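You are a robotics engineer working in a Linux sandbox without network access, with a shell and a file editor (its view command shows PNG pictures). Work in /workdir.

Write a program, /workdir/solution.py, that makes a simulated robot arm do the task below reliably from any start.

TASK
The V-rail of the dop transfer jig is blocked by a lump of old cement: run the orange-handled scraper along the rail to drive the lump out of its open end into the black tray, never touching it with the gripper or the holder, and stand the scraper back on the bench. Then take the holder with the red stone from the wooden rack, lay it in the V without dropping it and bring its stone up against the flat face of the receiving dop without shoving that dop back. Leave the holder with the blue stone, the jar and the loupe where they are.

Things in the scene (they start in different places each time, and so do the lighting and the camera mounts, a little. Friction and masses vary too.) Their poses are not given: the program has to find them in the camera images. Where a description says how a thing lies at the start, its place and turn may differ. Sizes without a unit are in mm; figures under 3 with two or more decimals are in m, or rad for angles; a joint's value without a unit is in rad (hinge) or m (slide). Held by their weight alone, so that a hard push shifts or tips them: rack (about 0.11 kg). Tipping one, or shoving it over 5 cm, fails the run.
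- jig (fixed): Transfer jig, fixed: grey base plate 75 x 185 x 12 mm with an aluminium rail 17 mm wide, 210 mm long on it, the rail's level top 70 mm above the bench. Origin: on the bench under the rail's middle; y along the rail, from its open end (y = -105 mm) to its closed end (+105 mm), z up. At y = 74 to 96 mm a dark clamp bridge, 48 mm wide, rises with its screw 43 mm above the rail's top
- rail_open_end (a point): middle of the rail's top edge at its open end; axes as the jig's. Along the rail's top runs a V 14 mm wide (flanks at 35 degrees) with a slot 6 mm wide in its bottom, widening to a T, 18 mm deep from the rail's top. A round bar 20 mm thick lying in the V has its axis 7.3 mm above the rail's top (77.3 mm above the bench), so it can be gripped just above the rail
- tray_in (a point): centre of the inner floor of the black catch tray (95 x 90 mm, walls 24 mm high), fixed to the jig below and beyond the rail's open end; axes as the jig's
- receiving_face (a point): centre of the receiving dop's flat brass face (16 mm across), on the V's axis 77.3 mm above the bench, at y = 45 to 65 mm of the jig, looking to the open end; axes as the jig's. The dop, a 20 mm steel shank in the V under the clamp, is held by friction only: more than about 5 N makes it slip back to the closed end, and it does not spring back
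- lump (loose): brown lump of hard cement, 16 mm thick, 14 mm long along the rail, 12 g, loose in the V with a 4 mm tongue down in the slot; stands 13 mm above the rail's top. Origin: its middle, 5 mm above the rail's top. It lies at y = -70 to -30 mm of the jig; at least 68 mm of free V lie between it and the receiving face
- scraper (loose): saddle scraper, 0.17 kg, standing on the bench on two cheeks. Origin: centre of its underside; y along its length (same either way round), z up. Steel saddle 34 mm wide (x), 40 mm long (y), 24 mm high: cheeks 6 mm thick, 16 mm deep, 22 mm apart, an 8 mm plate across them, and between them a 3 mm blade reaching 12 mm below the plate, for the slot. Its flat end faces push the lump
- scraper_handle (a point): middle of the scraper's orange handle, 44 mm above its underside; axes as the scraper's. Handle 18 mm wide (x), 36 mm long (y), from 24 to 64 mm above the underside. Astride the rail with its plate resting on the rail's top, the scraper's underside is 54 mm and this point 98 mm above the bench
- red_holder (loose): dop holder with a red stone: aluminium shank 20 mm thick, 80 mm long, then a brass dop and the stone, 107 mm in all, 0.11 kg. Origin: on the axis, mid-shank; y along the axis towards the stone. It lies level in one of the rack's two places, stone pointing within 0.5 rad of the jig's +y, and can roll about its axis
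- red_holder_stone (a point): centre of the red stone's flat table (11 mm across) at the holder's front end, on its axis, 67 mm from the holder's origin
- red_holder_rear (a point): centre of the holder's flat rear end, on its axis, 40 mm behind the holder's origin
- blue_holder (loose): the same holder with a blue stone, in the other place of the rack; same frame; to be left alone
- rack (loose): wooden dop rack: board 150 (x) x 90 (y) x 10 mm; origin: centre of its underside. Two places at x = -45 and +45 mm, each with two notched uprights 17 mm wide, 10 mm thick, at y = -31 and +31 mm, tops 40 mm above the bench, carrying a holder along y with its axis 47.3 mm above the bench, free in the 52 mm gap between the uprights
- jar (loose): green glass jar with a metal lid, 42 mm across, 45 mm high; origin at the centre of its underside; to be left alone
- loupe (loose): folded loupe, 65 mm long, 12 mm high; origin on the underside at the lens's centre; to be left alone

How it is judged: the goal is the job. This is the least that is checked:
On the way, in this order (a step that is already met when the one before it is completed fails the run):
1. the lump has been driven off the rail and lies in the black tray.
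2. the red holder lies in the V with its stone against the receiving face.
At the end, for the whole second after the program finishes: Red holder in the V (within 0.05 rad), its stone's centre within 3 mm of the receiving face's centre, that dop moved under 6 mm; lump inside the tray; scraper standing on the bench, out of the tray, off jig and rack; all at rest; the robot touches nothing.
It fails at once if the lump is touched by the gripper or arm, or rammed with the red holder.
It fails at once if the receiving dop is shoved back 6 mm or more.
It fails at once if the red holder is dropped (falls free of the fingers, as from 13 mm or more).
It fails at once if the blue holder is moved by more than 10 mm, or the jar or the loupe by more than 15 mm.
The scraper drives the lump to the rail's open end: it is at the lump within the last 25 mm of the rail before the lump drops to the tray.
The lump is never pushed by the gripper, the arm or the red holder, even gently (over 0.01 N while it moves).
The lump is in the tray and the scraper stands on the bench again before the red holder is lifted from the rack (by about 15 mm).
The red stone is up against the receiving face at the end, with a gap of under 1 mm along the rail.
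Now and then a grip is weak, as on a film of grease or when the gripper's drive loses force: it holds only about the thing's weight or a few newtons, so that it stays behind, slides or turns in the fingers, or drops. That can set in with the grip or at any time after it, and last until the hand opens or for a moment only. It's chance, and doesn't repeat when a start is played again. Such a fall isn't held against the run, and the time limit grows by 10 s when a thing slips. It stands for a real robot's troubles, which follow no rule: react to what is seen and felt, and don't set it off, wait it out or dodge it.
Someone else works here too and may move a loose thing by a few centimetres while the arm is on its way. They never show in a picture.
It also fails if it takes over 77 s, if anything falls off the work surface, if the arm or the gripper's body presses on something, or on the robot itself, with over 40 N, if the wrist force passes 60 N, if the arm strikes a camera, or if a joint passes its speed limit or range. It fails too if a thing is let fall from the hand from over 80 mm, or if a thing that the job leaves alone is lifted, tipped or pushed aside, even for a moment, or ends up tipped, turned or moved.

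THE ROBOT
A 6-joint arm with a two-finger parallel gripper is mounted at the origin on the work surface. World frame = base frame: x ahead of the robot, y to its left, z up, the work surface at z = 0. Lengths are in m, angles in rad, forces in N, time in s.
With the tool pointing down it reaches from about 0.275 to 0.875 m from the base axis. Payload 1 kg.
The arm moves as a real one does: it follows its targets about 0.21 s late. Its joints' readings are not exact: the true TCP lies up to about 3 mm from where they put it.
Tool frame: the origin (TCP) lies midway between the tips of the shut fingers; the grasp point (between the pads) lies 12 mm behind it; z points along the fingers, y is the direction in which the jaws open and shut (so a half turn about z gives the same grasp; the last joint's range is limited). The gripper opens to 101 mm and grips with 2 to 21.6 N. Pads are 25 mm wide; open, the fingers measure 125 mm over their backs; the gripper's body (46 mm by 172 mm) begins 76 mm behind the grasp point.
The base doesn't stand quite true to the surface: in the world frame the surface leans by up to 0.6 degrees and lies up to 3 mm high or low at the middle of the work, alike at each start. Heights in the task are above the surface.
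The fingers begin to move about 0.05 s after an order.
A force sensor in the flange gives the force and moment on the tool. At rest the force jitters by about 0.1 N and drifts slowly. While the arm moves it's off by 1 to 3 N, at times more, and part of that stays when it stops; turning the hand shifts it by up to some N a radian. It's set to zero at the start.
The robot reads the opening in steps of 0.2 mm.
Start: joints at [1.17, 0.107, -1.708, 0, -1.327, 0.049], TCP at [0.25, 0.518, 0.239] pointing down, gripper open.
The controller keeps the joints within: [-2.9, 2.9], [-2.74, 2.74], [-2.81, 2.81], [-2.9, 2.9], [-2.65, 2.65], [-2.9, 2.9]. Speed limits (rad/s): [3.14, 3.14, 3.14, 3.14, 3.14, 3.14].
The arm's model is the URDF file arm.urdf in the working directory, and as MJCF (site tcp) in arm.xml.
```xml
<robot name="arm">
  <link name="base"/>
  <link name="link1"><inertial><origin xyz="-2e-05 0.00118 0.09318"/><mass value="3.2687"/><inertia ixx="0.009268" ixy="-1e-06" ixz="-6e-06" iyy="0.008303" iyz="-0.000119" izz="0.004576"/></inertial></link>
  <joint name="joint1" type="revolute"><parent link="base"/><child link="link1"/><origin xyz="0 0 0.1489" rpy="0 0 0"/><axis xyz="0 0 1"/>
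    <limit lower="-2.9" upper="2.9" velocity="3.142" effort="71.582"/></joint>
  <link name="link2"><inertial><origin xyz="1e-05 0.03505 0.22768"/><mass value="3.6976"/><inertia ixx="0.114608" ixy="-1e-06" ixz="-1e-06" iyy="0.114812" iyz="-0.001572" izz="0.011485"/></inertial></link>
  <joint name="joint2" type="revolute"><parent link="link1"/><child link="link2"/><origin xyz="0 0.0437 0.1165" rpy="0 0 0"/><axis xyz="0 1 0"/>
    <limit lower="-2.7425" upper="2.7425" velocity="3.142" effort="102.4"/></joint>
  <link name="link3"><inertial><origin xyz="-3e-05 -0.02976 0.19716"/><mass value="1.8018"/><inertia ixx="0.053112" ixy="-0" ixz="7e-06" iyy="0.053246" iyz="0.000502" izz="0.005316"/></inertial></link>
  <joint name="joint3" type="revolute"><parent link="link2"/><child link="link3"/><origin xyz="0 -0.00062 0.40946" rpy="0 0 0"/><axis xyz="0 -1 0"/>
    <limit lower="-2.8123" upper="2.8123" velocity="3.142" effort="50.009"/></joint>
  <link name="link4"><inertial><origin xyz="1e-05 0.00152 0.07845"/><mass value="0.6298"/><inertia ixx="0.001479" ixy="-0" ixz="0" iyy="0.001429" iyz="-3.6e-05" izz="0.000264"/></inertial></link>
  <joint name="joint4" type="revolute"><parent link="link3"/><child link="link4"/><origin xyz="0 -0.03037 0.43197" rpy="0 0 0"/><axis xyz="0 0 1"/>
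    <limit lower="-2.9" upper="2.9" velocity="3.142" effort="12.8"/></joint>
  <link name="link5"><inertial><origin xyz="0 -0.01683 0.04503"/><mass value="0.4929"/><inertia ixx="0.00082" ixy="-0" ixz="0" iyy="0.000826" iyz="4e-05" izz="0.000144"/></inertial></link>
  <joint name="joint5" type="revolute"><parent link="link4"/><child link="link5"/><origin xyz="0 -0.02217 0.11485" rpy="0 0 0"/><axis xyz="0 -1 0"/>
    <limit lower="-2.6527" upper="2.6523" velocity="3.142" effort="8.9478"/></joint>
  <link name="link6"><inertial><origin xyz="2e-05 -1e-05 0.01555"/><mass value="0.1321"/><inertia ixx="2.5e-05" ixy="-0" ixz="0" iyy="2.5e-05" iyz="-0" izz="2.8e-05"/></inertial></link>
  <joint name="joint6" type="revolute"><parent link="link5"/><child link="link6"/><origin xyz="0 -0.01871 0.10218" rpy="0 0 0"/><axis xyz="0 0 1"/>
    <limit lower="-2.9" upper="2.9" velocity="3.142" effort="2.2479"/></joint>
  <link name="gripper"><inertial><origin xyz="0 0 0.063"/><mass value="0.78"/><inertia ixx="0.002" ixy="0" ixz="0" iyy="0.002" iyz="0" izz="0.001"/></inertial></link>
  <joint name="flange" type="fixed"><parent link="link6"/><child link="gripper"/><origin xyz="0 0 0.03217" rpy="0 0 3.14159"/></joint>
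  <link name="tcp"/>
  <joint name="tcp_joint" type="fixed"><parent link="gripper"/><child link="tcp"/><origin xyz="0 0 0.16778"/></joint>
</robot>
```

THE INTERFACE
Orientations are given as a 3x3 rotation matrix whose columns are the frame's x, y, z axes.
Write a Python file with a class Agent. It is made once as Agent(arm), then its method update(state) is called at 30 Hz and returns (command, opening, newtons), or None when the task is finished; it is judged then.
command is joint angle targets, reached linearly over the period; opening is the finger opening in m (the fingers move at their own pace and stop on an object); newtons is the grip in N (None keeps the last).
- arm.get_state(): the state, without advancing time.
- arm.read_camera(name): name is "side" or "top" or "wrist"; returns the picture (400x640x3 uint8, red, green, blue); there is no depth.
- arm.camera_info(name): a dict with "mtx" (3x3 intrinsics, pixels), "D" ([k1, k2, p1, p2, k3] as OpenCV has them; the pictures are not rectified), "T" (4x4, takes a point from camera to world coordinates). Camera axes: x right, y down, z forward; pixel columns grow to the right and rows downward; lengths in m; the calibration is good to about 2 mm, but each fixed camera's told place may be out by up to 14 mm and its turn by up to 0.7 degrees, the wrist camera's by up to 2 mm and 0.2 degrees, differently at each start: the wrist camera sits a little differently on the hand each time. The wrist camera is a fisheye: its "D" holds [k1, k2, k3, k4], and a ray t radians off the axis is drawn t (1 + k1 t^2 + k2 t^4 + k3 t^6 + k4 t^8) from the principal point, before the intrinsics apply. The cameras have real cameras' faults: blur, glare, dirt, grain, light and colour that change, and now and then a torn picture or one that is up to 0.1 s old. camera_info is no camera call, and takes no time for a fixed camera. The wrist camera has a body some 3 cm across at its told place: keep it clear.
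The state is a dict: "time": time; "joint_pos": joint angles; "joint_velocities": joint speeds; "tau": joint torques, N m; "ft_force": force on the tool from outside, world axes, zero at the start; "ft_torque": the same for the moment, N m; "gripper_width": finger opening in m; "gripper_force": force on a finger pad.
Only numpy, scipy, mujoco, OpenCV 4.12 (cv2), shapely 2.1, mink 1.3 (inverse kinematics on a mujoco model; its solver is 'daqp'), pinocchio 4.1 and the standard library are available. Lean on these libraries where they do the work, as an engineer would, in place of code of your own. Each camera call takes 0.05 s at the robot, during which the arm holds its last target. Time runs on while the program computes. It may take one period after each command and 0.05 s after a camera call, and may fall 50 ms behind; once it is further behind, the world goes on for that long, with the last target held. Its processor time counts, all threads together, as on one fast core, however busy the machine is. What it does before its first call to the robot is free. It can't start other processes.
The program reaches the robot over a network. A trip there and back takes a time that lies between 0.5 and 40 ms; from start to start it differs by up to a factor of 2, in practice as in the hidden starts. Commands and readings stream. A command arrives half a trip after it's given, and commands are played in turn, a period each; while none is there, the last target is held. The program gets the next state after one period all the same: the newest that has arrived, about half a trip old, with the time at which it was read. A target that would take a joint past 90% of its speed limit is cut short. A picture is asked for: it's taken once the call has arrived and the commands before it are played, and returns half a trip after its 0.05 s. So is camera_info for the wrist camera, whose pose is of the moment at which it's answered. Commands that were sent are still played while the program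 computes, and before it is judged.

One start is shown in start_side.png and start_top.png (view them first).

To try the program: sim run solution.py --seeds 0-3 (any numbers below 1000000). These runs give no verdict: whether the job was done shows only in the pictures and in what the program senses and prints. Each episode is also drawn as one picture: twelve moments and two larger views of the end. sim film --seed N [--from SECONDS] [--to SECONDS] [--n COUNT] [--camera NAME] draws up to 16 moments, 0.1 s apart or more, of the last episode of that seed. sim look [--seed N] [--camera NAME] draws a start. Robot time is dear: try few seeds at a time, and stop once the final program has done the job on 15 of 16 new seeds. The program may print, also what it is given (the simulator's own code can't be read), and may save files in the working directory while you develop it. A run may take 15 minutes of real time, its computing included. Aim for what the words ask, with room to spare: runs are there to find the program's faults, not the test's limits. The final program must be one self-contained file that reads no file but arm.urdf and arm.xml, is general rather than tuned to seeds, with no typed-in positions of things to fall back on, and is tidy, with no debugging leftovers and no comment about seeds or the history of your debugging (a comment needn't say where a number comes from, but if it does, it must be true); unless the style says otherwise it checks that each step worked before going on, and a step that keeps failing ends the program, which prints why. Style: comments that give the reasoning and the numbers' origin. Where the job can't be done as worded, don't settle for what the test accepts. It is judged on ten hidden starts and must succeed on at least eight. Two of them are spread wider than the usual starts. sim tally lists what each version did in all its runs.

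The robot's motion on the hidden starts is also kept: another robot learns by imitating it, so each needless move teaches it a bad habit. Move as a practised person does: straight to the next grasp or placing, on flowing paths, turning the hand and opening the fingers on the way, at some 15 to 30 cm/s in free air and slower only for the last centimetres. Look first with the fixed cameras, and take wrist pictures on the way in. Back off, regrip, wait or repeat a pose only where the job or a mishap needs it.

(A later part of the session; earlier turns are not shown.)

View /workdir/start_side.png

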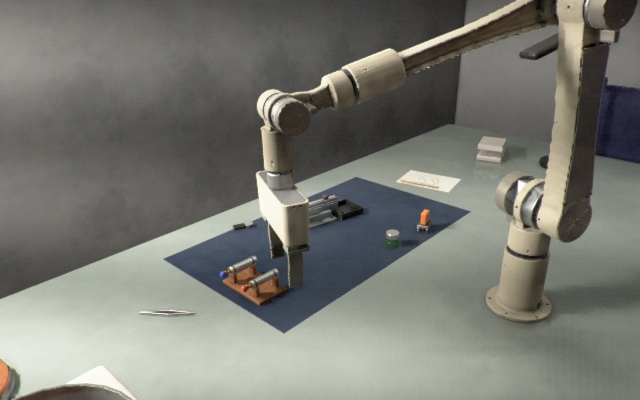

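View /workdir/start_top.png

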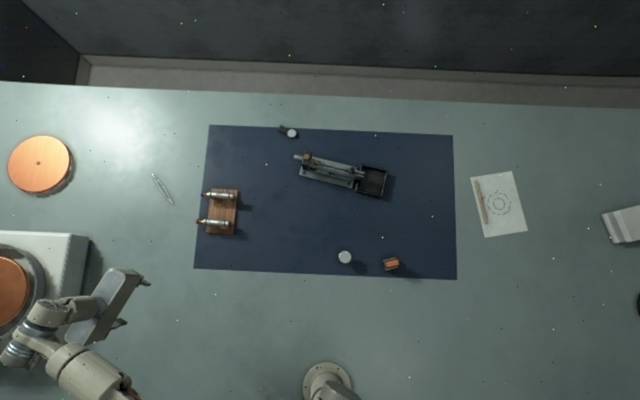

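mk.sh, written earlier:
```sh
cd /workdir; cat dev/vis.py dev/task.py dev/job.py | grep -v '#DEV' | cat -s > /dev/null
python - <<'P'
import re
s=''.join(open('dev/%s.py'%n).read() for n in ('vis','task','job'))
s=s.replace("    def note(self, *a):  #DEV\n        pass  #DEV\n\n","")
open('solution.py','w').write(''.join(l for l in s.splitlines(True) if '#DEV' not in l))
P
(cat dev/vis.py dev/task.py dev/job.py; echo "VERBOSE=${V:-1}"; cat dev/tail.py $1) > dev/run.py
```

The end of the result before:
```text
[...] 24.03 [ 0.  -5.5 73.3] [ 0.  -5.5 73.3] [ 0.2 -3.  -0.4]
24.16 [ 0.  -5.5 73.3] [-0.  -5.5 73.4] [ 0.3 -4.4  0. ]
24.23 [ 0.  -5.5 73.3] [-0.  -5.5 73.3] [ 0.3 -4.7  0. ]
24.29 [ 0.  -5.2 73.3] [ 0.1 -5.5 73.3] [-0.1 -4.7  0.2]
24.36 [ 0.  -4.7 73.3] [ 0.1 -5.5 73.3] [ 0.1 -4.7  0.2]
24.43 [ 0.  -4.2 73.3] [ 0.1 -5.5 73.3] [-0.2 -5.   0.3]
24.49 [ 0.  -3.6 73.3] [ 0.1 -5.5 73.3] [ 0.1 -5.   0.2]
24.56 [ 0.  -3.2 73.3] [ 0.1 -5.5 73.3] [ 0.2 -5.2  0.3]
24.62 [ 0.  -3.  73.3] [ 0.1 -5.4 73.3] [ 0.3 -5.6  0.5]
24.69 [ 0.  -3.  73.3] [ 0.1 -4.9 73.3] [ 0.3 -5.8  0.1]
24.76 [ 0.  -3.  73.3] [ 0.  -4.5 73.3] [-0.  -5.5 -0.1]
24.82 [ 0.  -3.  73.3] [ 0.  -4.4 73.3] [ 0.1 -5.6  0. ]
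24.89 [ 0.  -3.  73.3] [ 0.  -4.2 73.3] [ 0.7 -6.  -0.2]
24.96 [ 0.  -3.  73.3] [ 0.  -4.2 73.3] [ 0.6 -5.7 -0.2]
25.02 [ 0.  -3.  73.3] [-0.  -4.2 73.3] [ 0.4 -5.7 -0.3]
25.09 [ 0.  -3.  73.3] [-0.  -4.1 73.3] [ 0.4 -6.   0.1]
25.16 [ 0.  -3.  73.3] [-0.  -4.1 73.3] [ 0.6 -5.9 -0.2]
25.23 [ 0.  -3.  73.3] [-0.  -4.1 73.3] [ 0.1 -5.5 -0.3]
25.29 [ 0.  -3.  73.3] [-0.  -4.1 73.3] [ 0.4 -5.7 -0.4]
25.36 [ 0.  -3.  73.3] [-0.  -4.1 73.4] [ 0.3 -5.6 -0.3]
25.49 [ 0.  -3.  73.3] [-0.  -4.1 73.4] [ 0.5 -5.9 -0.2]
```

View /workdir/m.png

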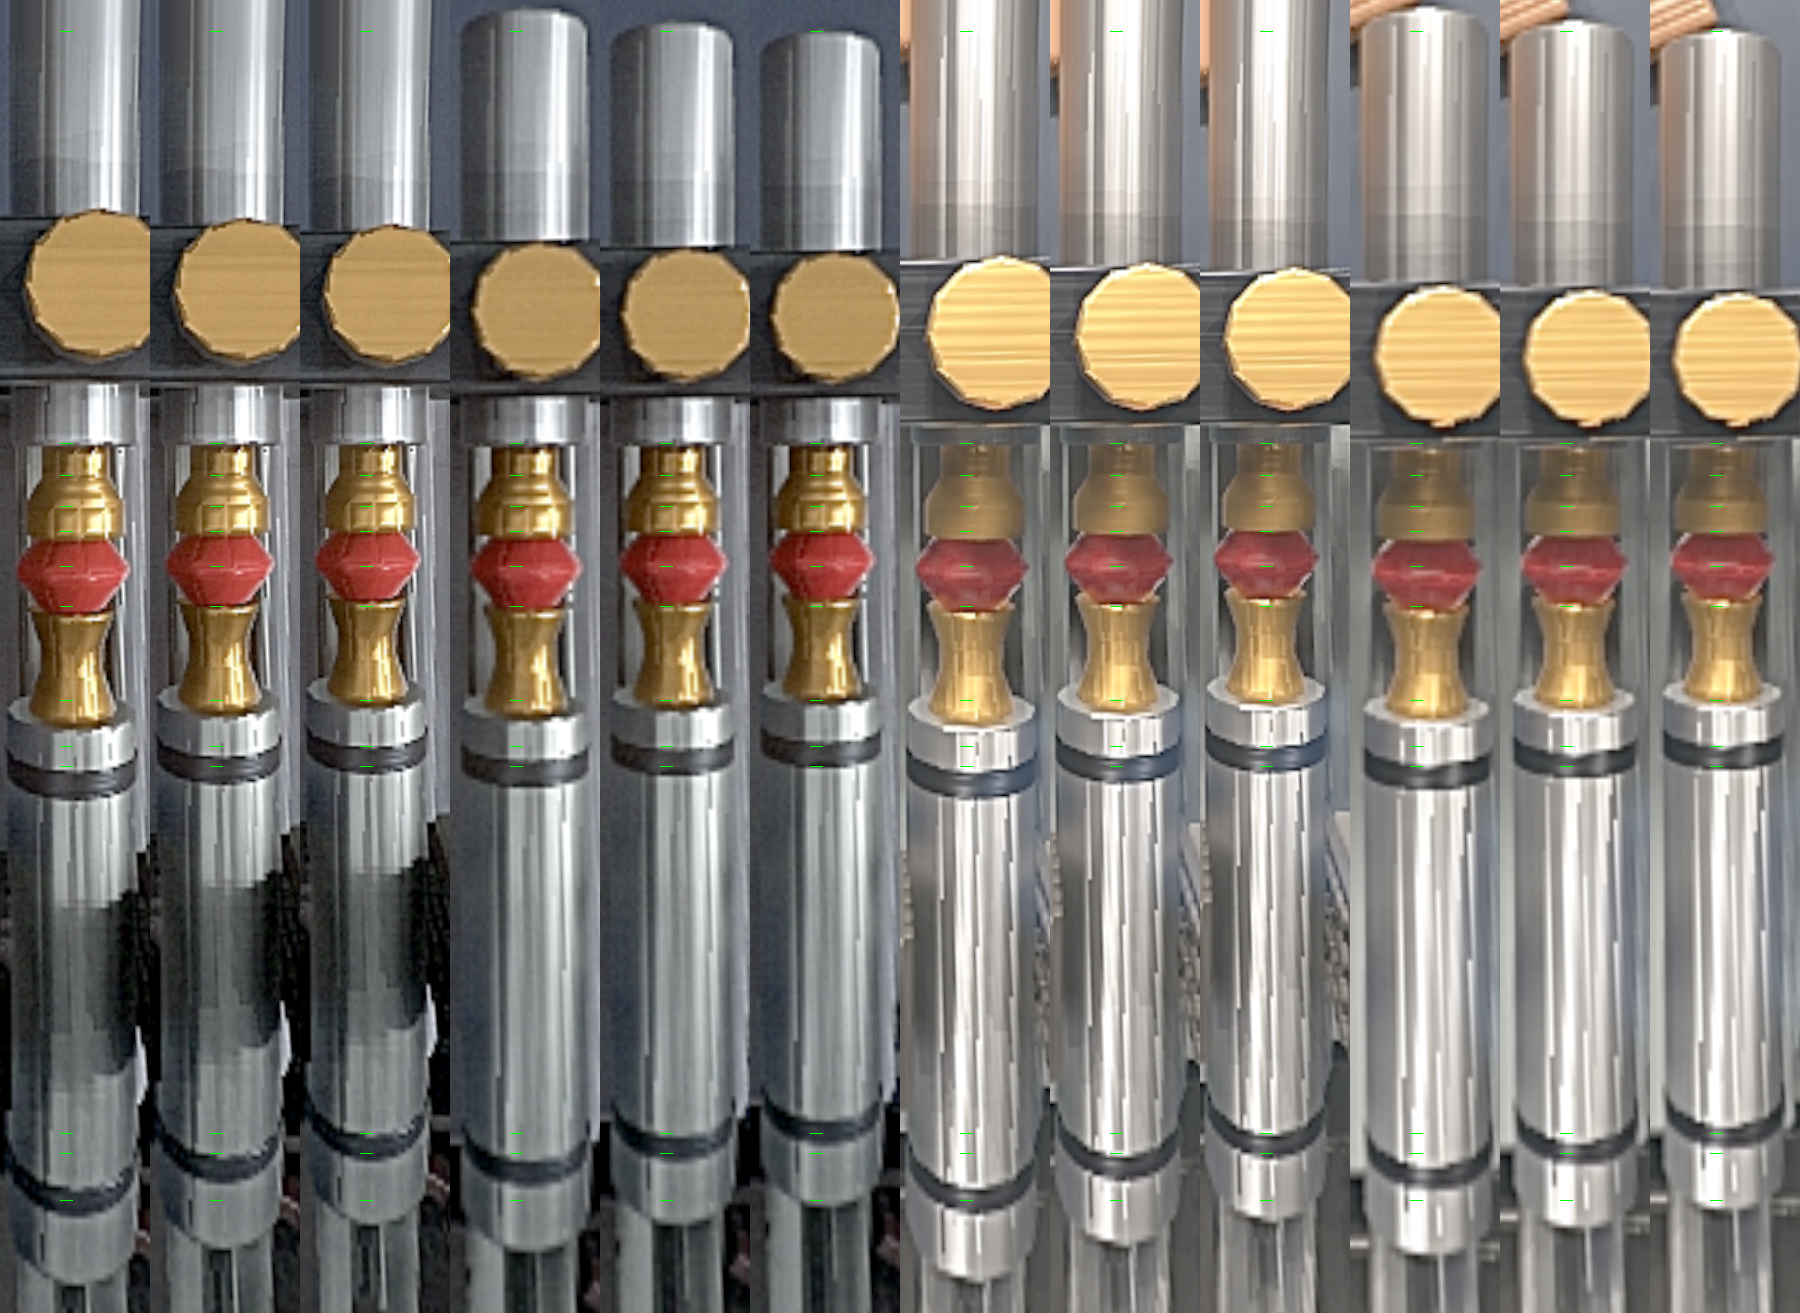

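```bash
cd /workdir; python - <<'E'
import sys; sys.path.insert(0,'dev'); from ed import edit
edit('dev/vis.py',
("    return [lathe([(0, 8), (4, 8)","def holder_parts",'''    return [lathe([(0, 8), (4.5, 8), (9.7, 5)], BRASS), lathe([(8, 5), (14.7, 5)], BRASS),
            lathe([(14.7, 10), (80.7, 10)], METAL)]


'''),
("    shank = [(-40,","def rack_model",'''    shank = [(-40, -31.4, METAL), (-31.4, -28.2, BLACK), (-28.2, 29.9, METAL),
             (29.9, 33.1, BLACK), (33.1, 39.5, METAL)]
    return [lathe([(a, 10), (b, 10)], colour) for a, b, colour in shank] + [
        lathe([(39, 7.2), (49.5, 4.5)], BRASS), lathe([(47.5, 4.5), (55.7, 6.2)], BRASS),
        lathe([(54.7, 4.6), (62, 9.1), (67, 5.5)], stone)]


'''),("(0, 61, 0)","(0, 61.5, 0)"))
E
sh dev/mk.sh; cat > dev/a9.py <<'E'
from lib import *
for f in ('data/r_1555249.pkl','data/r_1556896.pkl'):
  P,L,N=load(f)
  for k in (11,12):
    v=mk(P[k]); T=[n[2][2] for n in N if n[1]==k and n[2][0]=='red holder'][0]; T[2,3]=.047; q,T=fit(v,HOLDER,T,(0.005, 0.005, .006, 0.004, 0.002, 0.1)); print(k,q,fm(T))
  for k in (16,17,18,19,20,21):
    p=P[k]; v=mk(p); J=[n[2][2] for n in N if n[1]==k and n[2][0]=='jig'][0]; fc=[n[2][2] for n in N if n[1]==k and n[2][0]=='dop'][0]*MM
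    H=J@shift(0,fc-.068,V_AXIS); q,D=fit(v,DOP,J@shift(0,fc,V_AXIS),(3e-4, 0.004, 3e-4, 1e-3, 1e-3, 1e-3),5.,[(CLAMP,J)]+[(HOLDER,H)]*(k<19))
    q2,T=fit(v,HOLDER,H,(0.002, 0.003, 0.002, 0.01, 0.002, 0.003)); print(k,'%.2f %.2f'%(q,q2),offset(J,D)[1]*1e3,offset(D,T@shift(y=.067))*1e3)
ims=[]
for f in ('data/r_1555249.pkl','data/r_1556896.pkl'):
  P,L,N=load(f); ims.append(P[8]['im'][...,::-1])
sheet(ims,2)
E
python dev/a9.py; sim film --seed 2 --from 11 --to 12.5 --n 16 --camera side
```

View /workdir/m.png

```text
11 0.6000176223165563 [428.1 348.3  47.2][  0   0 127]
12 0.6660201978795691 [428.6 347.8  43.3][  3   0 125]
16 0.70 0.66 50.25437718386393 [-0.4 -0.2  0.7 -5.2 -0.   1.1]
17 0.70 0.66 52.08016319160714 [-0.5 -0.2  0.8 -5.1 -0.   1.2]
18 0.69 0.66 52.06240652831342 [-0.5 -0.2  0.8 -4.4 -0.   1.2]
19 0.72 0.68 52.29022670385283 [ 0.3 -0.1 -1.9 -2.1 -0.   1.4]
20 0.73 0.70 52.33286172414146 [ 0.2 -0.  -1.6 -2.  -0.   1.6]
21 0.72 0.70 52.319366541627915 [ 0.2 -0.1 -1.8 -3.6 -0.   1.7]
11 0.6947103964740963 [583.2 284.8  48.2][  1   0 213]
12 0.7461679081248574 [584.3 285.2  46.3][  0   0 222]
16 0.74 0.66 56.30206319868319 [-0.7  0.   1.  -0.1  0.   0.3]
17 0.71 0.67 58.11534591286549 [-0.6 -0.3  1.2  0.3  0.   0.3]
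18 0.70 0.67 58.13994477022671 [-0.6 -0.3  1.1  0.2  0.   0.3]
19 0.73 0.73 58.486417254506456 [ 0.4 -0.5 -0.9 -2.2 -0.   1.3]
20 0.74 0.73 58.66399431370598 [ 0.2 -0.6 -0.7 -2.6 -0.   1.4]
21 0.74 0.73 58.308698487010865 [ 0.3 -0.4 -0.8 -1.7 -0.   1.1]
picture: /workdir/pics/part_0_2.png
```

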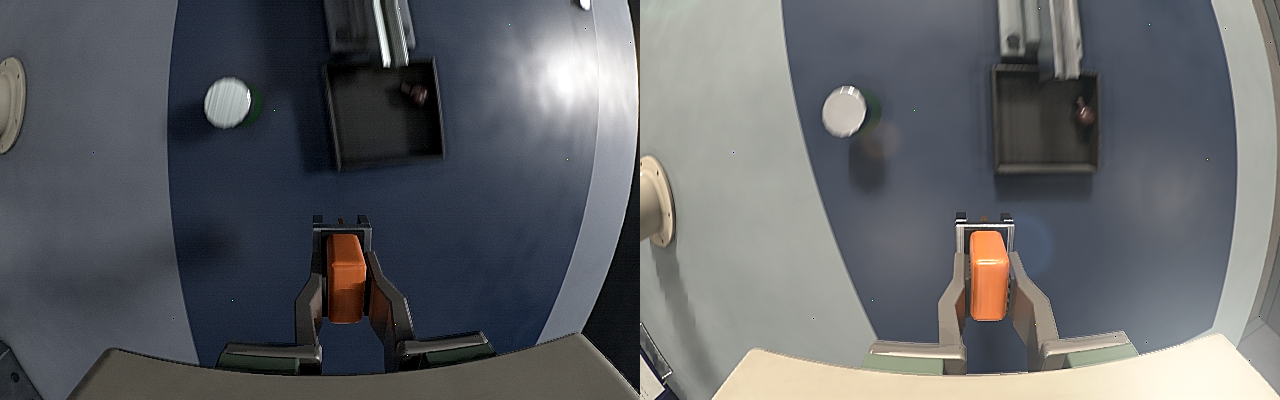

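```bash
cd /workdir; python - <<'E'
import sys; sys.path.insert(0,'dev'); from ed import edit
edit('dev/job.py',
('''                self.motion.stop_at(self.hand())
                return True''','''                # 1 mm back takes off the pressure that the arm's lag is about to add.
                self.motion.stop_at(self.hand() - np.r_[direction * MM, 0, 0])
                return True'''),
("raised(goal, -9 * MM), 0.025, 0.2)\n        touched = yield from self.feel(-UP, 3.0)","raised(goal, -9 * MM), 0.02, 0.2)\n        touched = yield from self.feel(-UP, 2.5)"),
("        # Take the pressure off again.\n",""),
("self.held_y(), 0.10, 0.3","self.held_y(), 0.08, 0.3"),
("            # 2 N is felt well","    def sight_gap",'''            # 1.5 N is felt well before the dop gives way at 5 N. Should it be missed, the stroke
            # ends 2.5 mm on, which the arm's own give (about 1 mm per newton) takes up.
            self.slide(gap + 2.5 * MM, 0.007, 0.2)
            yield from self.pause(0.4)      # the hand is under way: the V's friction is in the zero
            touched = yield from self.feel(self.jig[:3, 1], 1.5, 0.3 * MM)
            view = self.wrist_view()
            yield from self.sight_held(view)
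            gap = yield from self.sight_gap(view, view.tool @ self.in_hand)
            self.note('face', touched)  #DEV
            # The picture tells the gap to about 0.3 mm. If it tells nothing, pushing on is the worse risk.
            if gap is None or gap < (0.8 if touched else 0.5) * MM:
                return

'''),
("(0.002, 0.003, 0.002, 0.02, 0.002, 0.02))","(0.002, 0.003, 0.002, 0.01, 0.002, 0.003 if self.held else 0.01))"),
("        for rest in thing.rests:","            if T is not None",'''        guesses = [(shift(*thing.pose[:2, 3], self.jig[2, 3]) @ rest, np.pi) for rest in thing.rests]
        for guess, turning in [(thing.pose, 0.3)] + guesses:
            T = yield from thing.spot(view, guess, turning, reach)
'''),("                if quality > 0.45:\n                    results","                if quality > 0.52:\n                    results"))
E
sh dev/mk.sh; sim run dev/run.py --seeds 3-6 > out.txt; cat > dev/f.sh <<'E'
grep -vE " (brass|aim change|survey|empty|rack) |#[0-9]+ (dop|held|jig) " out.txt | grep -v drawn
E
cat out.txt
```

```text
seed 3: ran (28.01 s)
  peaks (forces smoothed over 0.04 s; joint_speed as a share of its limit): {'wrist_N': 7.46, 'joint_speed': 0.26}; upsets: ['scraper was moved 25 mm at 2.9 s']
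  printed:
    0.47 #0 survey 0.75 0.88 [530.1  53.7   0. ][ 0  0 67] [ 503.5 -262.3    0. ][   0    0 -100]
    2.91 #1 jig [0.5, 0.46] [527.8  58.4  -2.1][-6  0 39]
    2.94 #1 brass 34.49 49.00
    2.94 #1 dop 0.52 50.51
    2.94 #1 empty 2.68 20.17
    4.01 #2 scraper 0.62 [ 487.1 -239.6    0.3][ 0  0 25]
    5.01 #3 scraper 0.69 [ 484.9 -231.    -1.2][  0   0 -34]
    5.01 #3 aim change [ -2.2   8.6  -0.2 -58.9  -0. ]
    5.54 #4 scraper 0.74 [ 484.8 -231.2   -1.6][  0  -1 -34]
    5.54 #4 aim change [-0.2 -0.2 -0.6  0.7  0. ]
    6.74 #4 grip 17.96 19.94
    6.80 #5 in hand 0.79 [-1.1  0.5 -0.3][ 2 -1  0]
    7.30 #6 held 0.77 0.14 [-1.1  0.4 -0.4][ 3 -1  0]
    8.87 #7 held 0.75 0.32 [-1.   0.2 -0.6][ 3 -1  0]
    8.93 #7 jig [0.67, 0.67] [525.3  63.7  -2.5][ 0  2 38]
    8.97 #7 brass 41.39 45.00
    8.97 #7 dop 0.58 44.84
    9.57 #8 held 0.76 0.08 [-1.1  0.4 -0.6][ 3 -1  0]
    9.60 #8 jig [0.71] [524.9  61.9  -3.3][-1  1 30]
    9.63 #8 brass 41.12 45.00
    9.63 #8 dop 0.69 45.94
    9.63 #8 aim change [-0.2 -3.5 -0.2 -7.4  0. ]
    10.73 #8 touch True [ 1.3  0.1  1.1  0.4 -0.1]
    13.43 #9 held 0.75 0.15 [-1.1  0.5 -0.3][ 3 -1  0]
    13.43 #9 lump 15.24 [  21. -120.   10.]
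    15.00 #9 touch True [ 1.  -0.4  0.3 -0.1 -1. ]
    15.33 #10 rack 0.75 0.69 [459.9 363.7  47.3][  0   0 -36]
    15.47 #11 scraper 0.71 [ 486.6 -232.    -0.7][  2   0 -14]
    15.47 #11 lump 1.05 [  39. -169.   10.]
    18.10 #12 red holder 0.69 [456.1 373.1  47. ][  0   0 -31]
    19.07 #13 red holder 0.73 [456.7 372.9  47.1][ -1   0 -31]
    19.07 #13 aim change [ 0.5 -0.2 -0.1 -0.2  0. ]
    20.13 #13 grip 19.49 20.00
    20.19 #14 in hand 0.67 [-1.  -0.4 -1.1][1 0 0]
    22.29 #15 held 0.73 0.05 [-1.  -0.4 -1.2][1 0 0]
    22.36 #15 jig [0.67, 0.67] [524.8  62.3  -2.8][ 1  1 30]
    22.39 #15 dop 0.57 44.83
    23.16 #16 held 0.74 0.14 [-1.  -0.3 -1.2][2 0 0]
    23.19 #16 jig [0.7] [525.   63.6  -3.6][ 0  2 29]
    23.23 #16 dop 0.72 45.35
    23.23 #16 aim change [ 0.1  1.2 -0.1 -0.9  0. ]
    24.09 #16 touch True [ 0.6 -0.1  2.9  2.2 -0.5]
    25.52 #17 held 0.71 0.38 [-0.9 -0.9 -2.1][0 0 0]
    25.56 #17 jig [0.71] [525.2  62.6  -1.5][-4  2 31]
    25.59 #17 dop 0.77 45.78
    25.62 #17 gap 0.72 [-0.5 -0.4  1.  -1.6 -0.6 -2.4]
    25.62 #17 face True
    26.62 #18 jig [0.66] [524.8  61.9  -0.6][-9  1 31]
    26.66 #18 dop 0.73 45.96
    26.69 #18 gap 0.75 [ 0.2 -0.1 -1.1  2.5  0.   3.9]
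    Done: the lump is in the tray and the red stone is against the receiving face.
    data/r_1569748.pkl
seed 4: ran (27.14 s)
  peaks (forces smoothed over 0.04 s; joint_speed as a share of its limit): {'wrist_N': 5.81, 'joint_speed': 0.33}
  printed:
    0.47 #0 survey 0.79 0.86 [569.   56.7   0. ][   0    0 -200] [ 348.9 -214.1    0. ][0 0 0]
    2.60 #1 jig [0.69, 0.7] [579.   44.6  -5.2][   0    0 -175]
    2.63 #1 brass 51.00 58.00
    2.63 #1 dop 0.61 57.05
    2.63 #1 empty 1.43 21.78
    3.70 #2 scraper 0.69 [ 355.9 -221.4   -1.5][-1 -1 21]
    4.62 #3 scraper 0.72 [ 356.1 -221.2   -2.7][-1 -2 17]
    4.62 #3 aim change [ 0.2  0.2 -0.8 -3.6  0. ]
    5.83 #3 grip 17.96 19.92
    5.88 #4 in hand 0.80 [-1.2 -0.3 -2.1][2 0 0]
    6.38 #5 held 0.77 0.22 [-1.3 -0.  -1.8][2 0 0]
    8.18 #6 held 0.79 0.40 [-1.3  0.4 -1.1][ 2 -1  0]
    8.25 #6 jig [0.49, 0.57] [578.5  59.4  -3.8][   0   -1 -175]
    8.28 #6 brass 43.70 55.00
    8.28 #6 dop 0.57 56.10
    8.88 #7 held 0.79 0.61 [-1.3  0.4 -1.5][ 3 -1  0]
    8.91 #7 jig [0.77] [575.6  56.7  -5.5][   0    1 -188]
    8.94 #7 brass 23.18 55.00
    8.94 #7 dop 0.76 57.11
    8.94 #7 aim change [ -2.4  -2.3  -0.7 -13.7   0. ]
    9.91 #7 touch True [0.1 0.  1.7 0.1 0. ]
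    12.97 #8 held 0.78 0.44 [-1.3  0.2 -1.7][ 2 -1  0]
    12.97 #8 lump 11.80 [  15. -119.   10.]
    14.53 #8 touch True [ 0.2 -0.1 -1.6  0.1 -0.2]
    14.87 #9 rack 0.76 0.71 [347.  289.3  47.3][  0   0 278]
    15.00 #10 scraper 0.69 [ 357.2 -221.4   -2.6][ 1 -1 35]
    15.00 #10 lump 11.43 [  23. -112.   10.]
    17.29 #11 red holder 0.66 [349.9 284.4  45.2][  0   0 257]
    18.25 #12 red holder 0.74 [350.7 283.8  43.9][ -1   0 262]
    18.25 #12 aim change [ 0.9 -0.6 -1.1  4.9 -0. ]
    19.28 #12 grip 19.49 20.00
    19.35 #13 in hand 0.71 [-0.9  0.  -1.8][0 0 0]
    21.38 #14 held 0.74 0.27 [-1.  -0.2 -2.2][-1  0  1]
    21.45 #14 jig [0.61, 0.61] [576.5  56.5  -2.1][  -2    2 -188]
    21.48 #14 dop 0.49 56.01
    22.24 #15 held 0.73 0.43 [-1.1 -0.2 -2.3][-1  0  1]
    22.27 #15 jig [0.78] [576.2  57.9  -5.1][  -1    2 -185]
    22.31 #15 dop 0.71 56.46
    22.31 #15 aim change [-0.3  1.2 -0.6  3.   0. ]
    23.18 #15 touch True [ 0.4 -0.1  3.1  0.  -0.2]
    24.67 #16 held 0.70 0.53 [-1.1 -0.5 -2.7][-2  0  1]
    24.70 #16 jig [0.75] [576.2  57.6  -4.7][  -1    3 -187]
    24.73 #16 dop 0.78 56.17
    24.77 #16 gap 0.71 [-1.1 -0.   2.  -5.7 -0.4  3.9]
    24.77 #16 face True
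    25.77 #17 jig [0.67] [575.5  56.9  -2.4][  -7    1 -187]
    25.80 #17 dop 0.78 56.76
    25.83 #17 gap 0.75 [ 0.2 -0.2 -0.7  1.1  1.1  2.4]
    Done: the lump is in the tray and the red stone is against the receiving face.
    data/r_1569855.pkl
seed 5: ran (27.35 s)
  peaks (forces smoothed over 0.04 s; joint_speed as a share of its limit): {'wrist_N': 6.12, 'joint_speed': 0.26}
  printed:
    0.47 #0 survey 0.66 0.87 [685.1  26.    0. ][   0    0 -133] [ 459.3 -186.     0. ][   0    0 -200]
    2.83 #1 jig [0.57, 0.58] [684.1  27.5  -1.7][  1   0 -93]
    2.87 #1 brass 59.38 46.00
    2.87 #1 dop 0.52 45.50
    2.87 #1 empty 3.84 16.07
    3.70 #2 scraper 0.70 [ 460.5 -190.    -0.6][  -1    0 -197]
    4.63 #3 scraper 0.75 [ 459.7 -187.    -1.9][  -1    0 -208]
    4.63 #3 aim change [ -0.8   3.   -0.3 -11.3   0. ]
    5.83 #3 grip 17.96 19.98
    5.89 #4 in hand 0.69 [-0.6 -0.7 -2.8][2 0 1]
    6.39 #5 held 0.72 0.08 [-0.5 -0.7 -3. ][4 0 1]
    8.03 #6 held 0.67 0.18 [-0.5 -0.8 -3. ][ 4 -1  1]
    8.09 #6 jig [0.52, 0.52] [685.3  29.3  -1.5][  1   1 -80]
    8.12 #6 brass 72.83 45.00
    8.12 #6 dop 0.47 45.54
    8.69 #7 held 0.74 0.29 [-0.4 -0.8 -3.3][ 5 -1  1]
    8.72 #7 jig [0.71] [683.7  29.1  -2.8][ -2   0 -99]
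    8.76 #7 brass 65.42 45.00
    8.76 #7 dop 0.78 45.41
    8.76 #7 aim change [ -1.3  -0.3  -0.1 -19.2   0. ]
    9.99 #7 touch True [ 1.   0.1 -1.1  0.4  0.1]
    12.82 #8 held 0.75 0.11 [-0.5 -0.8 -2.9][3 0 1]
    12.82 #8 lump 11.30 [   8. -123.   10.]
    14.56 #8 touch True [ 1.1 -0.4 -2.3  0.3 -0.4]
    14.89 #9 rack 0.72 0.78 [462.6 266.5  47.3][  0   0 101]
    15.03 #10 scraper 0.75 [ 462.4 -187.2   -1.8][   1    0 -201]
    15.03 #10 lump 13.01 [  18. -118.   10.]
    17.12 #11 red holder 0.68 [458.8 266.2  46.4][ 0  0 59]
    18.08 #12 red holder 0.73 [459.1 266.8  42.6][-1  0 61]
    18.08 #12 aim change [ 0.3  0.6 -0.5  1.4 -0. ]
    19.15 #12 grip 19.49 20.00
    19.21 #13 in hand 0.66 [-0.5 -0.4 -2.1][1 0 0]
    21.31 #14 held 0.67 0.14 [-0.5 -0.3 -2.1][1 0 0]
    21.38 #14 jig [0.48, 0.48] [686.4  28.7  -1.1][  0  -1 -79]
    21.41 #14 dop 0.36 44.32
    21.61 #15 held 0.68 0.14 [-0.5 -0.4 -2.3][0 0 0]
    21.68 #15 jig [0.76, 0.76] [683.9  29.9  -3.4][  -2    0 -101]
    21.71 #15 dop 0.74 45.22
    22.48 #16 held 0.69 0.17 [-0.5 -0.3 -2.2][1 0 0]
    22.51 #16 jig [0.72] [684.3  30.1  -3.2][ -2   0 -99]
    22.54 #16 dop 0.72 44.85
    22.54 #16 aim change [ 0.5  0.2 -0.6  1.7  0. ]
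    23.48 #16 touch True [ 0.3  0.   1.4  0.7 -0. ]
    24.88 #17 held 0.69 0.12 [-0.5 -0.5 -2.4][1 0 0]
    24.91 #17 jig [0.71] [684.2  29.9  -2.6][  -2    1 -101]
    24.94 #17 dop 0.75 45.03
    24.98 #17 gap 0.67 [-0.4 -0.1  1.6 -0.4  0.6  2.5]
    24.98 #17 face True
    25.97 #18 jig [0.64] [684.   29.1  -1.1][  -7    0 -100]
    26.00 #18 dop 0.74 45.32
    26.03 #18 gap 0.71 [ 0.2  0.  -0.7  5.8  1.3  1.4]
    Done: the lump is in the tray and the red stone is against the receiving face.
    data/r_1569721.pkl
seed 6: ran (28.82 s)
  peaks (forces smoothed over 0.04 s; joint_speed as a share of its limit): {'wrist_N': 6.52, 'joint_speed': 0.29}
  printed:
    0.47 #0 survey 0.81 0.89 [652.4 -31.3   0. ][  0   0 -67] [ 482.3 -199.2    0. ][  0   0 100]
    3.14 #1 jig [0.71, 0.72] [654.  -31.5  -1.1][  0  -1 -57]
    3.17 #1 brass 36.22 63.00
    3.17 #1 dop 0.75 65.57
    3.17 #1 empty 4.30 24.77
    3.77 #2 scraper 0.72 [ 481.7 -195.4   -0.8][ 0 -1 18]
    4.71 #3 scraper 0.75 [ 482.1 -197.2   -1.4][-1 -1 13]
    4.71 #3 aim change [ 0.4 -1.8 -0.4 -4.6  0. ]
    5.91 #3 grip 17.96 19.94
    5.97 #4 in hand 0.71 [-0.5  0.9 -0.3][2 0 1]
    6.47 #5 held 0.70 0.29 [-0.5  0.5 -0.7][3 0 2]
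    7.88 #6 held 0.74 0.25 [-0.5  1.4  0.3][ 5 -1  2]
    7.94 #6 jig [0.59, 0.6] [653.2 -30.1   4.2][  0   0 -35]
    7.97 #6 brass 20.16 62.00
    7.97 #6 dop 0.61 63.84
    8.54 #7 held 0.70 0.37 [-0.6  1.6  0.6][ 4 -1  2]
    8.57 #7 jig [0.74] [650.4 -31.3  -2.3][ -3   2 -53]
    8.61 #7 brass 8.96 63.00
    8.61 #7 dop 0.68 64.93
    8.61 #7 aim change [ -2.2  -1.   -2.6 -18.3   0. ]
    9.74 #7 touch True [ 0.5  0.   0.5  0.1 -0.1]
    12.57 #8 held 0.78 0.87 [-0.6  1.9  0.6][ 4 -1  2]
    12.57 #8 lump 5.63 [  24. -123.   10.]
    14.18 #8 touch True [ 0.9 -0.3  0.3 -0.  -0.8]
    14.51 #9 rack 0.73 0.78 [446.8 308.3  47.3][   0    0 -120]
    14.64 #10 scraper 0.71 [ 482.8 -197.     0.1][ 0  0 15]
    14.64 #10 lump 12.31 [  20. -121.   10.]
    16.94 #11 red holder 0.66 [449.3 308.2  48.6][   0    0 -131]
    17.88 #12 red holder 0.73 [449.6 307.5  47.7][  -1    0 -134]
    17.88 #12 aim change [ 0.3 -0.7 -0.2 -3.8 -0. ]
    18.94 #12 grip 19.49 20.00
    19.01 #13 in hand 0.67 [-0.4 -0.3 -1.4][-1  0  2]
    21.31 #14 held 0.72 0.23 [-0.3 -0.6 -1.8][-4  0  2]
    21.38 #14 jig [0.7, 0.7] [650.9 -30.4   0.5][  0   1 -68]
    21.41 #14 dop 0.63 65.17
    22.17 #15 held 0.71 0.22 [-0.3 -0.6 -1.8][-4  0  2]
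    22.20 #15 jig [0.78] [651.6 -30.6   1. ][ -2   1 -58]
    22.23 #15 dop 0.80 64.42
    22.23 #15 aim change [ 0.8 -0.2  0.8  9.4  0. ]
    23.20 #15 touch True [ 0.5 -0.1  0.7  0.9 -0.3]
    24.50 #16 held 0.68 0.13 [-0.3 -0.5 -1.8][-4  0  2]
    24.53 #16 jig [0.77] [651.6 -30.5   0.6][ -1   1 -59]
    24.57 #16 dop 0.76 64.89
    24.60 #16 gap 0.69 [ -0.3  -1.1  -0.1 -10.2  -0.6   1.5]
    24.60 #16 face True
    25.40 #17 held 0.69 0.27 [-0.3 -0.7 -2. ][-3  0  2]
    25.43 #17 jig [0.78] [651.6 -30.5   0.6][ -1   1 -60]
    25.47 #17 dop 0.74 64.82
    25.50 #17 gap 0.69 [-0.2 -1.  -0.2 -9.9 -0.8  0.4]
    25.50 #17 face True
    26.33 #18 held 0.68 0.18 [-0.3 -0.6 -1.8][-3  0  2]
    26.37 #18 jig [0.78] [651.6 -30.5   0.6][ -1   1 -60]
    26.40 #18 dop 0.78 65.25
    26.43 #18 gap 0.68 [-0.3 -0.8  0.2 -9.6 -1.1  0.2]
    26.43 #18 face True
    27.43 #19 jig [0.73] [651.1 -31.    2. ][ -5   1 -59]
    27.47 #19 dop 0.76 65.77
    27.50 #19 gap 0.76 [ 0.4 -0.3 -2.4 -6.8 -0.8  3.7]
    Done: the lump is in the tray and the red stone is against the receiving face.
    data/r_1570116.pkl
seed 3 drawn, picture: /workdir/pics/film_27_3.png
seed 4 drawn, picture: /workdir/pics/film_27_4.png
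seed 5 drawn, picture: /workdir/pics/film_27_5.png
seed 6 drawn, picture: /workdir/pics/film_27_6.png
4 run
```

```bash
cd /workdir; cat > dev/a10.py <<'E'
from lib import *
ims=[]
for f in ('1569748','1569855','1569721','1570116'):
  P,L,N=load('data/r_%s.pkl'%f)
  t=np.array([l[0]['time'] for l in L]); H=np.array([l[2][:3] for l in L])
  for name in ('scraper','jig'):
    S=[(n[1],n[2][2]) for n in N if n[2][0]==name]
    ref=S[-2][1] if name=='jig' else S[-2][1]
    out=[]
    for k,T in S:
        ta=P[k]['after']['time']-.05; v=np.array([(np.interp(ta+.03,t,H[:,i])-np.interp(ta-.03,t,H[:,i]))/.06 for i in range(3)])
        if np.linalg.norm(v)>.04: out.append('%.0f(v%.2f)'%((T[:3,3]-ref[:3,3])@v/(v@v)*1e3,np.linalg.norm(v)))
    print(f,name,out,'call',np.round(P[3]['after']['time']-P[3]['before']['time'],3))
  ks=[n[1] for n in N if n[2][0]=='gap']
  for k in (ks[0],ks[-1]):
    p=P[k]; v=mk(p,1); J=[n[2][2] for n in N if n[1]==k and n[2][0]=='jig'][0]; fc=[n[2][2] for n in N if n[1]==k and n[2][0]=='dop'][0]*MM
    x,y=np.meshgrid(np.arange(-12,12,.1)*MM,np.arange(30,-45,-.1)*MM+fc); im=v.sample(v.project(apply(J,np.stack([x,y,x*0+V_AXIS+6*MM],-1))))
    im=(255*(im[...,::-1]/255).clip(0,1)**.7).astype('u1').copy(); cv2.line(im,(0,300),(50,300),(0,255,0),1); ims.append(im)
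sheet(ims,8)
P,L,N=load('data/r_1570116.pkl'); J=P[16]['jig']
for st,t,h,o,g in L[::2]:
    if 23.1<st['time']<26.6: print('%.2f'%st['time'],(t[:3]-J[:3,3])@J[:3,:3]*1e3,(h[:3]-J[:3,3])@J[:3,:3]*1e3,st['ft_force']@J[:3,:3])
E
python dev/a10.py
```

View /workdir/m.png

```text
1569748 scraper ['62(v0.14)', '-9(v0.07)'] call 0.067
1569748 jig ['17(v0.28)', '7(v0.14)', '21(v0.08)', '2(v0.13)', '26(v0.08)'] call 0.067
1569855 scraper ['1(v0.14)', '0(v0.07)'] call 0.058
1569855 jig ['47(v0.28)', '24(v0.12)', '10(v0.09)', '7(v0.14)', '4(v0.09)'] call 0.058
1569721 scraper ['22(v0.13)', '0(v0.07)'] call 0.067
1569721 jig ['8(v0.28)', '3(v0.12)', '4(v0.08)', '17(v0.14)', '7(v0.07)'] call 0.067
1570116 scraper ['-14(v0.13)', '0(v0.07)'] call 0.067
1570116 jig ['7(v0.28)', '9(v0.14)', '36(v0.09)', '-3(v0.13)', '-6(v0.08)'] call 0.067
23.13 [ 0.4 -2.7 66.9] [ 0.9 -2.8 73. ] [-2.3  0.1  0.8]
23.20 [ 0.9 -2.8 73.9] [ 0.9 -2.8 72.9] [-3.7 -0.   3.4]
23.27 [ 0.8 -2.6 73.9] [ 0.9 -2.8 72.9] [-4.5  0.4  5.9]
23.33 [ 0.6 -2.3 73.9] [ 0.9 -2.8 72.9] [-4.8 -0.   6.1]
23.40 [ 0.4 -1.8 73.9] [ 0.9 -2.8 72.9] [-4.  -0.3  4.6]
23.47 [ 0.4 -1.3 73.9] [ 0.9 -2.8 72.9] [-3.2 -0.   3.6]
23.53 [ 0.4 -0.9 73.9] [ 0.9 -2.8 72.9] [-2.8 -0.1  2.5]
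23.60 [ 0.4 -0.4 73.9] [ 0.9 -2.8 72.9] [-2.5 -0.4  2.3]
23.67 [ 0.4  0.1 73.9] [ 0.9 -2.8 72.9] [-2.3 -0.9  1.6]
23.73 [ 0.4  0.5 73.9] [ 0.8 -2.4 73. ] [-2.3 -1.   1.3]
23.80 [ 0.4  1.  73.9] [ 0.8 -1.6 73. ] [-1.7 -0.1  1.1]
23.87 [ 0.4  1.5 73.9] [ 0.8 -0.7 73. ] [-1.3 -0.   0.2]
23.93 [ 0.4  1.9 73.9] [ 0.7 -0.  73. ] [-0.8 -0.8 -0.6]
24.00 [ 0.4  2.4 73.9] [ 0.6  0.6 73.1] [-0.8  0.  -0.6]
24.07 [ 0.4  2.9 73.9] [ 0.4  1.2 73.2] [-0.8 -0.6  0.5]
24.13 [ 0.4  3.3 73.9] [ 0.3  1.7 73.3] [-1.  -0.5 -0.1]
24.20 [ 0.4  3.8 73.9] [ 0.2  2.1 73.4] [-0.9 -0.5 -0.4]
24.27 [ 0.4  4.3 73.9] [ 0.1  2.6 73.5] [-1.2 -0.6 -0.4]
24.33 [ 0.4  4.7 73.9] [ 0.1  2.7 73.5] [-0.8 -1.2 -0.7]
24.40 [ 0.4  5.2 73.9] [ 0.1  2.7 73.5] [-0.4 -1.7 -0.7]
24.53 [ 0.   1.7 73.5] [ 0.   2.7 73.5] [-1.  -2.9 -0.7]
24.60 [ 0.   1.7 73.5] [-0.   2.7 73.5] [-0.9 -3.4 -1.1]
24.67 [ 0.   1.8 73.5] [-0.   2.7 73.5] [-0.8 -3.  -1.2]
24.73 [ 0.   2.2 73.5] [-0.   2.7 73.5] [-0.8 -2.5 -0.7]
24.80 [ 0.   2.6 73.5] [-0.   2.7 73.5] [-1.3 -2.6 -0.8]
24.87 [ 0.   3.1 73.5] [ 0.   2.7 73.5] [-0.9 -2.9 -1.3]
24.93 [ 0.   3.6 73.5] [ 0.   2.7 73.5] [-0.7 -2.7 -0.9]
25.00 [ 0.   4.  73.5] [ 0.   2.7 73.5] [-1.1 -2.9 -1.1]
25.07 [ 0.   4.5 73.5] [ 0.   2.7 73.5] [-1.4 -2.4 -0.7]
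25.13 [ 0.   5.  73.5] [ 0.   2.7 73.5] [-1.  -2.6 -0.8]
25.20 [ 0.   5.4 73.5] [-0.   2.7 73.5] [-1.3 -2.9 -0.6]
25.27 [ 0.   5.7 73.5] [-0.   2.7 73.5] [-1.3 -4.  -0.7]
25.33 [-0.   1.7 73.6] [-0.   2.7 73.6] [-1.3 -4.5 -0.5]
25.47 [-0.   1.7 73.6] [-0.   2.9 73.6] [-1.3 -5.2 -0.5]
25.53 [-0.   1.8 73.6] [ 0.   3.2 73.6] [-1.1 -5.  -1. ]
25.60 [-0.   2.  73.6] [-0.   3.2 73.6] [-1.3 -4.  -0.8]
25.67 [-0.   2.4 73.6] [ 0.   3.2 73.6] [-1.2 -3.6 -1. ]
25.73 [-0.   2.9 73.6] [ 0.   3.2 73.6] [-1.4 -3.4 -0.9]
25.80 [-0.   3.4 73.6] [ 0.   3.2 73.6] [-1.6 -3.2 -1.1]
25.87 [-0.   3.8 73.6] [ 0.   3.2 73.6] [-1.2 -3.6 -1.1]
25.93 [-0.   4.3 73.6] [ 0.   3.2 73.6] [-1.4 -3.3 -1.4]
26.00 [-0.   4.8 73.6] [-0.   3.2 73.6] [-1.3 -3.4 -1.3]
26.07 [-0.   5.2 73.6] [-0.   3.2 73.6] [-1.8 -3.8 -1. ]
26.13 [-0.   5.6 73.6] [-0.   3.2 73.6] [-1.6 -4.  -1. ]
26.20 [-0.   5.7 73.6] [-0.   3.2 73.6] [-1.4 -4.5 -1. ]
26.27 [-0.   2.2 73.7] [-0.   3.2 73.7] [-1.2 -5.5 -0.8]
26.40 [-0.   2.2 73.7] [-0.   4.  73.7] [-1.2 -5.2 -1.1]
26.47 [-0.   2.2 73.7] [-0.   4.1 73.7] [-1.1 -4.9 -0.9]
26.53 [-0.   2.2 73.7] [-0.1  5.7 73.6] [-1.9  0.4 -0.6]
```

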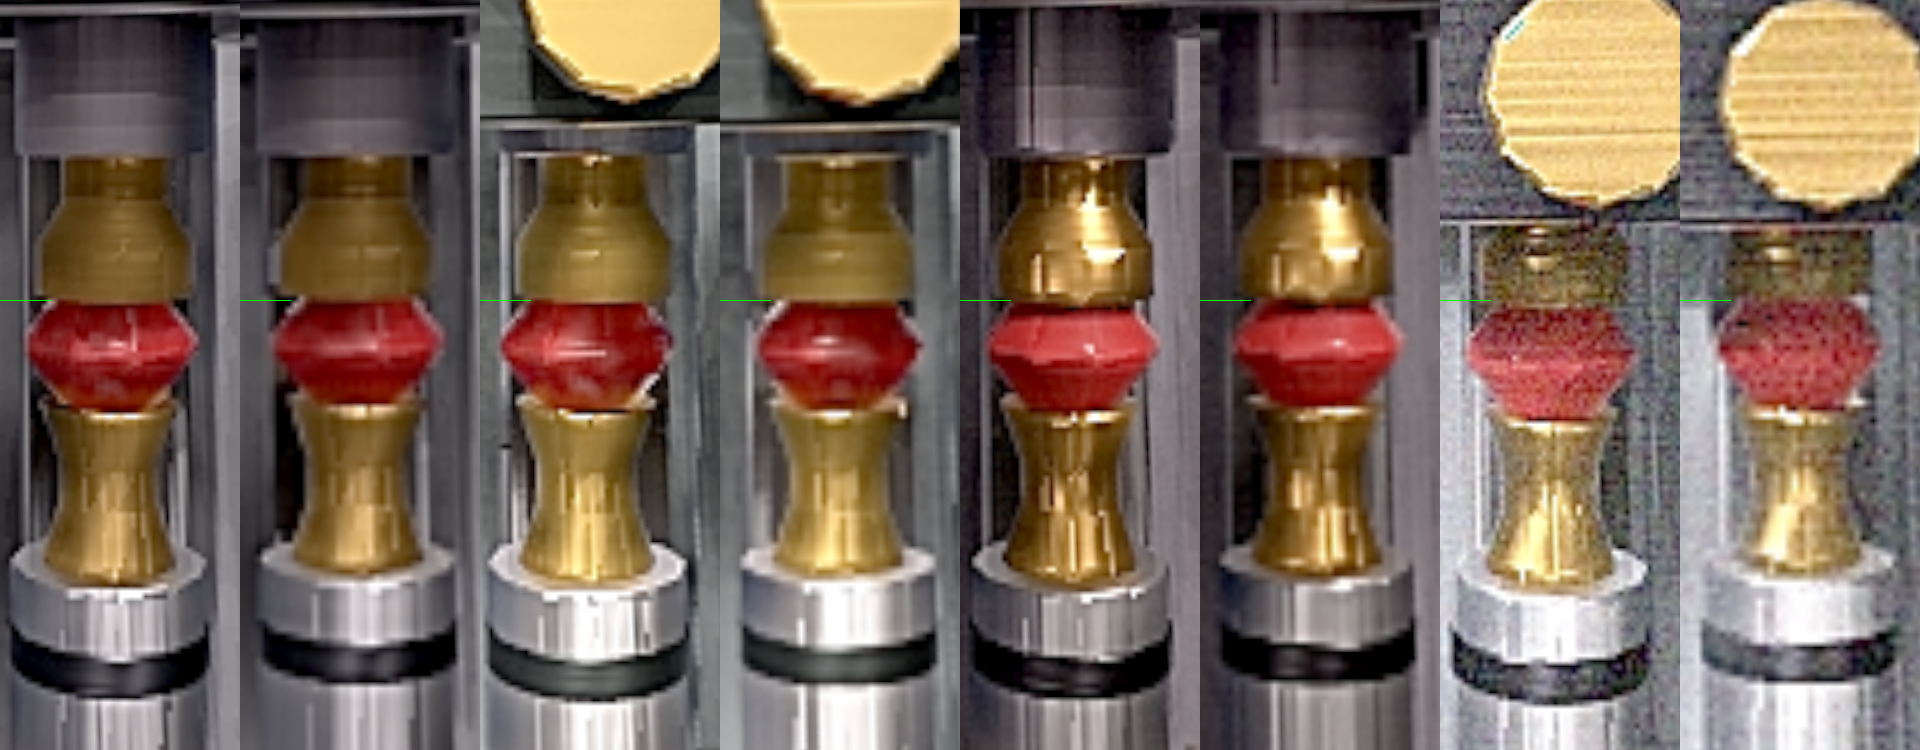

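```bash
cd /workdir; cat > dev/a11.py <<'E'
from lib import *
HEAD=Model(dop_parts()[:1],(0,0,0),dop_parts()[1:],spacing=1.0)
hp=holder_parts(RED)
NOSES=[Model(hp[-1:],(0,0,0),hp[:-1],spacing=1.0),Model(hp[-3:],(0,0,0),hp[:-3],spacing=1.5),Model(hp[3:],(0,0,0),hp[:3],spacing=2)]
for f in ('1555249','1556896','1569748','1569855','1569721','1570116'):
  P,L,N=load('data/r_%s.pkl'%f)
  ks=[n[1] for n in N if n[2][0]=='gap'][:6]; out=[]
  for k in ks:
    p=P[k]; v=mk(p); J=[n[2][2] for n in N if n[1]==k and n[2][0]=='jig'][0]; fc=[n[2][2] for n in N if n[1]==k and n[2][0]=='dop'][0]*MM
    sp=(.001,.002,3e-4,1e-3,1e-3,1e-3); o=[]
    q,D=fit(v,HEAD,J@shift(0,fc,V_AXIS),sp,3.,[(CLAMP,J)])
    for NO in NOSES:
        q2,T=fit(v,NO,J@shift(0,fc-.0678,V_AXIS),sp,3.); o.append(-offset(D,T@shift(y=.067))[1]*1e3)
    out.append('%.2f %.2f %s'%(q,q2,np.array(o)))
  print(f,*out,sep=' | ')
E
python dev/a11.py
```

```text
1555249 | 0.68 0.67 [0.9 0.9 0.7] | 0.70 0.66 [0.9 0.8 0.7] | 0.69 0.67 [0.9 0.8 0.7] | 0.61 0.67 [1.  1.1 0.2] | 0.66 0.68 [1.1 0.9 0.3] | 0.67 0.68 [1.3 1.3 0.3]
1556896 | 0.67 0.69 [0.5 0.5 0.4] | 0.62 0.69 [0.7 0.6 0.5] | 0.61 0.69 [0.7 0.6 0.5] | 0.59 0.71 [0.8 0.6 0.4] | 0.62 0.72 [0.6 0.5 0.3] | 0.63 0.71 [0.6 0.4 0.2]
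1569748 | 0.79 0.70 [0.8 0.8 0.8] | 0.70 0.71 [0.7 0.7 0. ]
1569855 | 0.72 0.68 [0.5 0.5 0.5] | 0.70 0.74 [0.9 0.5 0.1]
1569721 | 0.78 0.67 [0.6 0.6 0.6] | 0.74 0.71 [1.1 0.8 0.3]
1570116 | 0.55 0.68 [1.1 0.8 0.8] | 0.53 0.67 [1.  0.9 0.8] | 0.65 0.68 [0.9 0.7 0.8] | 0.53 0.71 [0.7 0.6 0.4]
```

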